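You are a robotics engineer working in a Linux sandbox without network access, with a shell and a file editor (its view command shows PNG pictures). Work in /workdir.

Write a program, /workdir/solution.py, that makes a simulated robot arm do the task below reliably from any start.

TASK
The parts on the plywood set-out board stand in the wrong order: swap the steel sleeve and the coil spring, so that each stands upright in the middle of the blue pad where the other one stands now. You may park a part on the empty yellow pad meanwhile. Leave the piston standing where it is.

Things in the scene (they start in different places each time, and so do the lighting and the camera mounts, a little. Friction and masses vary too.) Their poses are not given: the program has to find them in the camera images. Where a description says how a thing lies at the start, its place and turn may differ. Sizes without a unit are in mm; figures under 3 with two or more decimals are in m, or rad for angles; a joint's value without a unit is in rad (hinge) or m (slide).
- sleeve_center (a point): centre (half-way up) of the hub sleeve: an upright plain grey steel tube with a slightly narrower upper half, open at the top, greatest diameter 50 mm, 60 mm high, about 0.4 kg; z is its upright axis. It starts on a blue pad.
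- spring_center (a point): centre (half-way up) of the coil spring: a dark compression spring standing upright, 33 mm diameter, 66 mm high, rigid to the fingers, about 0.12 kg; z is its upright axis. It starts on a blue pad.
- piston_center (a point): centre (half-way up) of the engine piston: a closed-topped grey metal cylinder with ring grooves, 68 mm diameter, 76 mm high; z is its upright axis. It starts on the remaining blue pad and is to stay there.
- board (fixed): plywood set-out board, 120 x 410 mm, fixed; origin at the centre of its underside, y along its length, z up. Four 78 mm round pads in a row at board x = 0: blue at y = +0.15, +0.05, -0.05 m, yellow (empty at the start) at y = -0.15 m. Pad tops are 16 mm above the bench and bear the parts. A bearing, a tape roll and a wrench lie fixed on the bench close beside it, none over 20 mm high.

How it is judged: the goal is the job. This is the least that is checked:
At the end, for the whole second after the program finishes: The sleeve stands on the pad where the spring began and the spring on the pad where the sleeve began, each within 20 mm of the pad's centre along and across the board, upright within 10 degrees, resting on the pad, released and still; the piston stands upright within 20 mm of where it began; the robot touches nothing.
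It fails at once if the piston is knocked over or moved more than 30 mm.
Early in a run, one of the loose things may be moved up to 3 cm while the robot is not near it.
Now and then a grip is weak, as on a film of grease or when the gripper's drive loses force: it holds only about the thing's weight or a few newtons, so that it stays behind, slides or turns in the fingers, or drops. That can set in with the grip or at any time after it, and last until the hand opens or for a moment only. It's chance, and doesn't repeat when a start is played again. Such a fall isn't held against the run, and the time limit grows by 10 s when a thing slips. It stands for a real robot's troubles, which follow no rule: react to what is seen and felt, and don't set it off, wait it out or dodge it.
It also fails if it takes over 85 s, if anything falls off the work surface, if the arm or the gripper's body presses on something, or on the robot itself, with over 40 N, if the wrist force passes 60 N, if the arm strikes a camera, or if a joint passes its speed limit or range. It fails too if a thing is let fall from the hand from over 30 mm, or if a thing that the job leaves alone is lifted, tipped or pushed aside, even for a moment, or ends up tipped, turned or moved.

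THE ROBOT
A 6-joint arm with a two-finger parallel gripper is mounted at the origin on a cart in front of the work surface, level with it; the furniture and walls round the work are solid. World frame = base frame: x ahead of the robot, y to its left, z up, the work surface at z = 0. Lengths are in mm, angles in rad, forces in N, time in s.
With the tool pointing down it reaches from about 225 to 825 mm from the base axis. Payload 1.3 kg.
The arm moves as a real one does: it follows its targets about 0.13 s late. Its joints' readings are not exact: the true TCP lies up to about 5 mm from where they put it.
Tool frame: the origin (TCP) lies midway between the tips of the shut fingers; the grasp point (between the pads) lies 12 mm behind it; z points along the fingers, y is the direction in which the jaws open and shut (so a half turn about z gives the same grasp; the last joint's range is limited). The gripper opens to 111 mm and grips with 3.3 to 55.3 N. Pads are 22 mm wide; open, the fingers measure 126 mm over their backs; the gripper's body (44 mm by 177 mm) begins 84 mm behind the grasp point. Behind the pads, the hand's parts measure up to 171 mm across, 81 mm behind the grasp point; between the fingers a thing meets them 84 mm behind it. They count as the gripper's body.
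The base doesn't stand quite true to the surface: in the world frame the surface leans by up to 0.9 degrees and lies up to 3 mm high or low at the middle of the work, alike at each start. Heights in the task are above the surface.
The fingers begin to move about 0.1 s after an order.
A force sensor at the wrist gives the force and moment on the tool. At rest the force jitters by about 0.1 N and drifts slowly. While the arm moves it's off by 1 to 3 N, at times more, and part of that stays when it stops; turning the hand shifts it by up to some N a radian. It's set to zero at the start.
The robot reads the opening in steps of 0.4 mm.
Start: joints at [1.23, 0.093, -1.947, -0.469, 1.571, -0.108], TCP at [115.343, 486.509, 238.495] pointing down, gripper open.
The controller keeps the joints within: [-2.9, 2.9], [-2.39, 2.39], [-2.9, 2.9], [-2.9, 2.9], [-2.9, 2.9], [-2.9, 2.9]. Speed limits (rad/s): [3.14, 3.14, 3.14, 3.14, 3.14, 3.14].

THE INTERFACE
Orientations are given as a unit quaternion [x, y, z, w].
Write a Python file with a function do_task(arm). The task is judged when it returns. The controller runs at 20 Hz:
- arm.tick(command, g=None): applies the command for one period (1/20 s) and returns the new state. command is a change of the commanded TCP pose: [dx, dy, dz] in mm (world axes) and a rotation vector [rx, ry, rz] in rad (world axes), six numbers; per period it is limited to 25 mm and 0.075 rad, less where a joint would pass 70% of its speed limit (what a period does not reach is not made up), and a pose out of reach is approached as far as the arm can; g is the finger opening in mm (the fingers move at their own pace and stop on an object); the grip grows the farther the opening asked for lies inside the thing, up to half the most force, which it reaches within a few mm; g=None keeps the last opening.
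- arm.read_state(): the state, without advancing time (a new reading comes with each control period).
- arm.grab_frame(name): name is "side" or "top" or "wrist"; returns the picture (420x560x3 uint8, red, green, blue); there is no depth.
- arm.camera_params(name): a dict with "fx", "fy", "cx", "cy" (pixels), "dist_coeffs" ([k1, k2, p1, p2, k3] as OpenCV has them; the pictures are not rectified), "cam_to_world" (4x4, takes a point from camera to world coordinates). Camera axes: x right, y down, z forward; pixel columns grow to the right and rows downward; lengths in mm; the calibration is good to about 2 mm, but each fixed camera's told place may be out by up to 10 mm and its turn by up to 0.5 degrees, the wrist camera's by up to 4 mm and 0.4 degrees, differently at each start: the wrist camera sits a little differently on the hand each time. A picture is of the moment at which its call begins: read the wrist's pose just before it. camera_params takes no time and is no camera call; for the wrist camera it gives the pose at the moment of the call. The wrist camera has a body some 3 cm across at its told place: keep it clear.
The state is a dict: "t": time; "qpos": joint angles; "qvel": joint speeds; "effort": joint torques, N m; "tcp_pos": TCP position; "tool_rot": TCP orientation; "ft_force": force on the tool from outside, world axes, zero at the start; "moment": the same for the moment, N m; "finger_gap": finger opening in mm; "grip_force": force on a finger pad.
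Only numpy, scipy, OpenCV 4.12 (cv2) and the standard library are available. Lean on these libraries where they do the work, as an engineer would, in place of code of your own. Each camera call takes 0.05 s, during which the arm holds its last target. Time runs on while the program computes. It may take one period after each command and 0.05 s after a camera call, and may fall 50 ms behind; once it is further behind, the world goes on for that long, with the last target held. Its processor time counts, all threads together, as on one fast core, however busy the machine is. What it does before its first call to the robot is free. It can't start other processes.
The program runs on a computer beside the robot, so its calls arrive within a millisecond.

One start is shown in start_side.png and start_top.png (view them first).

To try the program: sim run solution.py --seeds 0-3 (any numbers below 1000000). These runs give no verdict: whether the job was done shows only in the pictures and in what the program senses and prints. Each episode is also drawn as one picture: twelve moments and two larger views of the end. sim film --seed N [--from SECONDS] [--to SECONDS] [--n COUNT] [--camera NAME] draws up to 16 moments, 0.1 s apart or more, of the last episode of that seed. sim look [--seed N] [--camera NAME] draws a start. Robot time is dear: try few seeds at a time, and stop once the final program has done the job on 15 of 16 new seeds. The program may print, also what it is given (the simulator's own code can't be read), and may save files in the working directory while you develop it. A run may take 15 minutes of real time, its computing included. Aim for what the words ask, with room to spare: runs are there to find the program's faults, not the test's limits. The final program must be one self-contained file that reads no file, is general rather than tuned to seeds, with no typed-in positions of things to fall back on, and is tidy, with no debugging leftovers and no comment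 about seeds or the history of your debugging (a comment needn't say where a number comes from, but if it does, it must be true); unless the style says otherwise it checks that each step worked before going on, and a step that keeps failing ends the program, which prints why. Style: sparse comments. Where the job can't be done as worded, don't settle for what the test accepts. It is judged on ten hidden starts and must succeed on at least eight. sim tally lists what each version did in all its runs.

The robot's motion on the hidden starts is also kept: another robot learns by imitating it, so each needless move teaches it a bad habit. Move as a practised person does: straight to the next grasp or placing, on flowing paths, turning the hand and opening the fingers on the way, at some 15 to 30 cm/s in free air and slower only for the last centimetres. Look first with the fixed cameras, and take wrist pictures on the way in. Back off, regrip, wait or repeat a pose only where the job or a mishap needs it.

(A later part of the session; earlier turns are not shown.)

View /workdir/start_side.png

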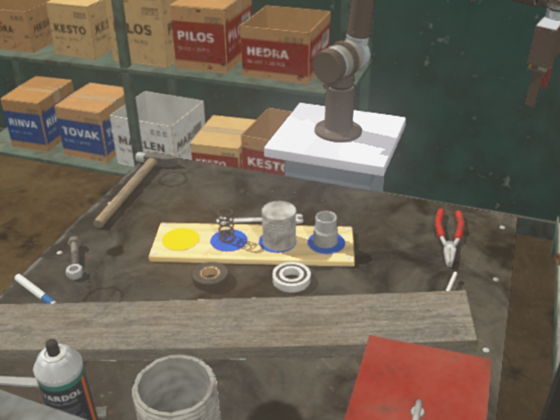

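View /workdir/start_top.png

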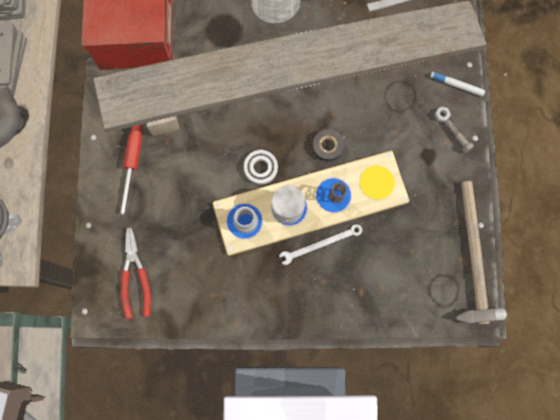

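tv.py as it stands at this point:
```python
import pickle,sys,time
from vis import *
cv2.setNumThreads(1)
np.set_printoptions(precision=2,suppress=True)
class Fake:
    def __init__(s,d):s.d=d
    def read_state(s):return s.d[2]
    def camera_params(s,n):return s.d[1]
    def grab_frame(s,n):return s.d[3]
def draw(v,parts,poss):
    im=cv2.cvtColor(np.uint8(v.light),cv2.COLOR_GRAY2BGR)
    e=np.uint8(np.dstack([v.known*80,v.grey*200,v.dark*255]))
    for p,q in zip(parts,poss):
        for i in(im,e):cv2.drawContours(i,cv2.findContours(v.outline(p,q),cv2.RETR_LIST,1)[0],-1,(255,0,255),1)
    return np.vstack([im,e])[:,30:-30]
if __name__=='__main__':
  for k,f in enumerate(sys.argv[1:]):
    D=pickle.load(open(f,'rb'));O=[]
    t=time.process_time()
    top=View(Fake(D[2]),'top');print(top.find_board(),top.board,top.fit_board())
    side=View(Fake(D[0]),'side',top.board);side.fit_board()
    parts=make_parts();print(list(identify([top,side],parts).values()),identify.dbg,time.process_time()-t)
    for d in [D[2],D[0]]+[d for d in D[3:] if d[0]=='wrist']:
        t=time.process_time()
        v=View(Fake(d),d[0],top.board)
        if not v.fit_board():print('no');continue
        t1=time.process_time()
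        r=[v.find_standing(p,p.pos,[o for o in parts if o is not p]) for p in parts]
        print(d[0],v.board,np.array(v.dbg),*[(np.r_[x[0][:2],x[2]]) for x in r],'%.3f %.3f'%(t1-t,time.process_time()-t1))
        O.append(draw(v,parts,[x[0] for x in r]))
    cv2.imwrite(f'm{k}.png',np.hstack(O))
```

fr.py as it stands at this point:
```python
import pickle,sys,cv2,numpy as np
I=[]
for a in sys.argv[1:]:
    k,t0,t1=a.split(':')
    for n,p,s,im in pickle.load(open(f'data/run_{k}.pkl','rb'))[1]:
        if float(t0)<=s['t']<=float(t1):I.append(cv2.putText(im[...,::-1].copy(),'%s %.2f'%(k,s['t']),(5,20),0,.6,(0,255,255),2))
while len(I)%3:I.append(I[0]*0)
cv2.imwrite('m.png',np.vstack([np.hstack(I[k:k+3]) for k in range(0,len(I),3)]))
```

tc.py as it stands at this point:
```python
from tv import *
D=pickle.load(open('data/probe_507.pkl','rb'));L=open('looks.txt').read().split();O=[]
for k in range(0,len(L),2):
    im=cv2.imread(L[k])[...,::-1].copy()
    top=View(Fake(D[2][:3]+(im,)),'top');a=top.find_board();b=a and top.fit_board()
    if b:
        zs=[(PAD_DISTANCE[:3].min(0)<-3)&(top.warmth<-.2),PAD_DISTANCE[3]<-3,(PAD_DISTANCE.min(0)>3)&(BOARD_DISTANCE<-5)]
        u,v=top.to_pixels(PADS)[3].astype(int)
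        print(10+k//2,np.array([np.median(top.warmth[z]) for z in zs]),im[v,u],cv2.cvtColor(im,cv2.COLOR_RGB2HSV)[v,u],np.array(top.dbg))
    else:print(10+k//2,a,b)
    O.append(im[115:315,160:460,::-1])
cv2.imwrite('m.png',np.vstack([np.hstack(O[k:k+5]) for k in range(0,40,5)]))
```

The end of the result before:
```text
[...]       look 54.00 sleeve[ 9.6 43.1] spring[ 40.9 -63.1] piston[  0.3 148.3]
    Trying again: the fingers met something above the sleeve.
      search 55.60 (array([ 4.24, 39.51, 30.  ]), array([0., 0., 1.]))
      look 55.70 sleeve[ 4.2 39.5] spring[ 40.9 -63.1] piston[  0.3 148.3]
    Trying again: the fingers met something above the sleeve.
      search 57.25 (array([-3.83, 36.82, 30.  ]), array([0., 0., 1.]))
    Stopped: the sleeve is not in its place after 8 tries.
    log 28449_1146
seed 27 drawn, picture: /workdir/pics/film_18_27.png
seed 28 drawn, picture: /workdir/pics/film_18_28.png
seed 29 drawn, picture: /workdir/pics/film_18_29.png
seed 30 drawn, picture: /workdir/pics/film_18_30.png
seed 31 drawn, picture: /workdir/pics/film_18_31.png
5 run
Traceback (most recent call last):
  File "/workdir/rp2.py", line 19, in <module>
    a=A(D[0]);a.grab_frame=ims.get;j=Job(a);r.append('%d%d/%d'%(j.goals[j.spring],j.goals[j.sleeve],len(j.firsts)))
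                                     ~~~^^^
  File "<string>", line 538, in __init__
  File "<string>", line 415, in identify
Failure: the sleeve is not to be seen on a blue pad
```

```bash
cd /workdir; cat > d1.py <<'E'
import pickle
exec(open('solution.py').read())
from tv import Fake
np.set_printoptions(precision=2,suppress=True,linewidth=200)
def joints(tcp, rot):
    x, y, z = rot.as_matrix().T
    wrist = tcp - 223.85 * z
    bearing = np.arctan2(wrist[1], wrist[0]) - np.arcsin(min(53.7 / np.hypot(*wrist[:2]), 1))
    out, hinge, _ = yawed(bearing).as_matrix().T
    link = np.cross(z, hinge)
    span = wrist - 158.2 * link / np.linalg.norm(link) - 53.7 * hinge - 206 * UP
    elbow = np.arccos(np.clip((span @ span - 410.6**2 - 337.3**2) / (2 * 410.6*337.3), -1, 1))
    sh = np.arctan2(span @ out, span[2]) - np.arctan2(337.3 * np.sin(elbow), 410.6 + 337.3 * np.cos(elbow))
    return np.array([bearing, sh, -elbow, np.arctan2(link @ out, link[2]) - sh - elbow, np.arccos(hinge @ z), np.arctan2(-hinge @ x, -hinge @ y)])
for k in('30161_665','28449_1146'):
    T,F=pickle.load(open(f'data/run_{k}.pkl','rb'))
    s=T[50][2];print(joints(s['tcp_pos'],Rotation.from_quat(s['tool_rot']))-s['qpos'])
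    a=Rotation.from_quat(F[0][2]['tool_rot']).apply([1,0,0]);r=yawed(np.arctan2(a[1],a[0]))*DOWN;p=START_TCP;q=joints(p,r)
    for i,(c,g,s) in enumerate(T):
        p=p+c[:3];r=Rotation.from_rotvec(c[3:])*r;q2=joints(p,r)
        if (abs(q2-q).max()>.1 or abs(q2).max()>2.88 or q2[2]>-.2) and i%2 or i%100==0:print(round(s['t'],2),q2,abs(q2-q).max().round(2),s['tcp_pos']-p)
        q=q2
D=pickle.load(open('data/probe_507.pkl','rb'));L=open('looks.txt').read().split();r=[]
class A(Fake):
    def camera_params(s,n):
        s.d=[d for d in D if d[0]==n][0];return s.d[1]
for k in range(0,len(L),2):
    ims={n:cv2.imread(f)[...,::-1].copy() for n,f in zip(('top','side'),L[k:k+2])}
    a=A(D[0]);a.grab_frame=ims.get
    try:j=Job(a);r.append('%d%d/%d'%(j.goals[j.spring],j.goals[j.sleeve],len(j.firsts)))
    except Failure:
        r.append('XX');v=View(a,'top');v.find_board();v.fit_board();w=View(a,'side',v.board);w.fit_board();print(10+k//2,v.board,w.board)
        for u in(v,w):print(np.array([[u.find_standing(p,PADS[i],u.known,34).score for i in range(3)] for p in make_parts()]))
print(*r)
E
python3 d1.py
```

```text
[-0.   -0.    0.    0.    0.02 -0.  ]
0.2 [ 1.23  0.09 -1.95 -0.47  1.57 -0.11] 0.0 [-3.71 -3.24 -9.93]
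5.35 [-0.26  0.49 -1.81 -0.72  1.57 -1.71] 0.02 [ 8.63 31.89  6.55]
10.55 [ 0.16  0.43 -1.71 -0.57  1.57 -1.27] 0.02 [ 25.05 -19.95  -7.96]
16.34 [ 0.23  0.46 -1.61 -0.09  1.68 -0.41] 0.03 [-26.79  22.43   6.04]
21.49 [ 0.29  0.8  -2.11 -2.11  1.9   0.34] 0.02 [ 4.09 -0.32 17.32]
26.64 [-0.3   0.62 -1.85 -0.91  1.57 -1.75] 0.02 [ -2.59  -0.45 -19.56]
31.79 [ 0.18  0.71 -1.72 -0.86  1.57 -1.26] 0.0 [1.84 0.12 5.53]
[ 0. -0.  0.  0. -0. -0.]
0.15 [ 1.23  0.09 -1.95 -0.47  1.57 -0.11] 0.0 [-3.17 -2.7  -9.63]
5.25 [-0.14  0.32 -2.06 -0.81  1.57 -1.45] 0.03 [ -7.42 -13.51  -1.02]
10.45 [ 1.23  0.09 -1.95 -0.47  1.57 -0.11] 0.0 [ 0.73 -0.74  0.51]
16.77 [-0.32  0.84 -1.4  -0.07  1.03 -2.5 ] 0.0 [-0.59 -4.95 -0.42]
21.92 [-0.02  0.54 -1.95 -1.05  1.81 -2.05] 0.04 [-1.61  7.92 -9.84]
27.75 [ 1.06  0.01 -2.12 -0.59  1.54 -0.33] 0.04 [-22.04  24.68   5.56]
32.95 [-0.29  0.75 -1.37  0.02  1.1  -2.53] 0.03 [ 1.01 -0.79 -4.57]
38.05 [-0.26  0.56 -1.62 -0.19  1.19 -2.44] 0.05 [-2.2  -2.33 -5.64]
41.65 [-0.64  0.43 -2.41 -1.17  0.74 -1.66] 0.1 [5.04 2.09 3.98]
41.75 [-0.65  0.47 -2.48 -1.39  0.74 -1.52] 0.11 [5.12 1.64 4.32]
41.85 [-0.65  0.53 -2.54 -1.62  0.75 -1.37] 0.11 [5.37 1.41 4.45]
41.95 [-0.65  0.61 -2.58 -1.85  0.78 -1.22] 0.11 [5.7  1.62 4.71]
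42.05 [-0.65  0.69 -2.62 -2.07  0.81 -1.07] 0.11 [5.83 1.56 4.66]
42.8 [-0.52  1.05 -2.69 -2.91  1.27 -0.3 ] 0.04 [7.63 1.12 5.69]
42.9 [-0.5   1.06 -2.69 -2.94  1.33 -0.23] 0.03 [8.07 0.65 6.06]
43.0 [-0.47  1.08 -2.69 -2.97  1.4  -0.16] 0.03 [ 8.91 -0.97  7.63]
43.1 [-0.45  1.09 -2.69 -2.99  1.46 -0.11] 0.03 [10.08 -2.06  7.83]
43.15 [-0.44  1.09 -2.69 -2.99  1.48 -0.08] 0.03 [10.88 -2.4   7.96]
43.2 [-0.43  1.1  -2.69 -3.    1.5  -0.06] 0.02 [11.65 -2.62  8.24]
43.3 [-0.42  1.11 -2.69 -3.01  1.54 -0.03] 0.02 [12.88 -3.13  9.3 ]
43.4 [-0.41  1.11 -2.68 -3.01  1.57 -0.  ] 0.01 [14.08 -3.46 10.73]
43.55 [-0.41  1.13 -2.68 -3.03  1.58  0.01] 0.01 [14.87 -4.19 12.81]
43.65 [-0.42  1.14 -2.69 -3.04  1.58  0.01] 0.01 [16.07 -2.95 12.61]
43.75 [-0.45  1.19 -2.69 -3.09  1.56 -0.01] 0.03 [21.89  3.23 18.32]
43.85 [-0.47  1.24 -2.68 -3.13  1.55 -0.03] 0.02 [24.71  1.35 22.16]
44.0 [-0.48  1.28 -2.66 -3.16  1.54 -0.03] 0.02 [26.01 -4.56 22.94]
44.1 [-0.49  1.31 -2.65 -3.18  1.53 -0.04] 0.02 [28.26 -5.76 25.14]
44.2 [-0.49  1.34 -2.64 -3.19  1.53 -0.04] 0.01 [30.25 -7.42 25.76]
44.3 [-0.49  1.36 -2.63 -3.2   1.53 -0.04] 0.01 [32.02 -8.88 25.54]
44.4 [-0.49  1.38 -2.62 -3.21  1.53 -0.04] 0.01 [33.6  -9.87 24.93]
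44.5 [-0.49  1.39 -2.61 -3.21  1.53 -0.04] 0.01 [ 35.08 -10.04  24.1 ]
44.6 [-0.49  1.4  -2.6  -3.21  1.53 -0.04] 0.0 [ 36.05 -10.58  23.13]
44.7 [-0.49  1.4  -2.6  -3.21  1.53 -0.04] 0.0 [ 36.78 -10.7   21.84]
44.8 [-0.49  1.4  -2.6  -3.21  1.53 -0.04] 0.0 [ 37.   -11.21  21.08]
44.9 [-0.49  1.4  -2.6  -3.21  1.53 -0.04] 0.0 [ 37.14 -11.33  20.54]
45.0 [-0.49  1.4  -2.6  -3.21  1.53 -0.04] 0.0 [ 37.18 -11.34  20.42]
45.1 [-0.49  1.4  -2.6  -3.21  1.53 -0.04] 0.0 [ 37.03 -11.76  20.41]
45.2 [-0.49  1.4  -2.6  -3.21  1.53 -0.04] 0.0 [ 37.13 -11.44  19.32]
45.3 [-0.49  1.38 -2.62 -3.21  1.53 -0.04] 0.01 [ 37.13 -11.49  12.8 ]
45.4 [-0.49  1.33 -2.64 -3.19  1.53 -0.04] 0.03 [ 38.07 -11.97   6.93]
45.5 [-0.49  1.26 -2.68 -3.15  1.53 -0.04] 0.04 [ 38.27 -11.87  -1.57]
45.6 [-0.49  1.18 -2.7  -3.09  1.53 -0.04] 0.02 [ 37.21 -12.66   3.07]
45.7 [-0.49  1.12 -2.71 -3.01  1.53 -0.04] 0.04 [ 37.02 -13.34  13.38]
45.8 [-0.48  1.03 -2.72 -2.89  1.54 -0.04] 0.07 [ 36.72 -13.57  15.62]
46.0 [-0.47  0.79 -2.71 -2.51  1.55 -0.03] 0.11 [ 31.67 -11.63  14.17]
46.1 [-0.47  0.64 -2.69 -2.25  1.55 -0.03] 0.13 [ 31.42 -11.51  14.35]
46.2 [-0.46  0.51 -2.64 -1.99  1.56 -0.02] 0.14 [ 30.88 -11.75  13.96]
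46.3 [-0.45  0.4  -2.58 -1.72  1.56 -0.02] 0.13 [ 30.32 -11.72  13.33]
46.4 [-0.45  0.33 -2.5  -1.47  1.56 -0.01] 0.12 [ 29.57 -11.78  12.84]
46.5 [-0.44  0.29 -2.41 -1.23  1.56 -0.01] 0.12 [ 29.28 -11.8   12.06]
46.6 [-0.44  0.27 -2.32 -1.02  1.56 -0.  ] 0.11 [ 28.66 -12.03  12.24]
48.25 [-0.35  0.84 -1.33  0.2   1.5   0.05] 0.01 [ 33.43 -13.58  27.36]
53.15 [-0.13  0.45 -2.08 -0.96  1.57 -1.65] 0.11 [ 41.33 -15.59  -0.67]
53.4 [-0.13  0.41 -2.06 -0.89  1.57 -1.65] 0.02 [ 33.71 -10.48 -13.26]
28 [465.49  41.03  16.24  -0.31] [484.02  76.64  28.25  -0.35]
[[  855.5   -286.06   499.05]
 [  397.07   370.96    99.7 ]
 [ 2030.84 -1072.25  -520.7 ]]
[[1463.8  2117.46  -16.4 ]
 [2818.35 1063.    164.73]
 [1464.54 2404.3   -55.38]]
12/2 20/2 02/2 01/2 12/2 10/2 02/2 20/2 20/2 02/2 12/2 21/2 10/2 20/2 01/2 12/1 20/2 02/1 XX 20/2 01/2 21/2 12/2 21/2 10/2 01/2 20/2 10/2 02/2 12/1 10/2 20/2 01/2 01/2 21/2 02/2 01/2 02/2 01/2 10/2
```

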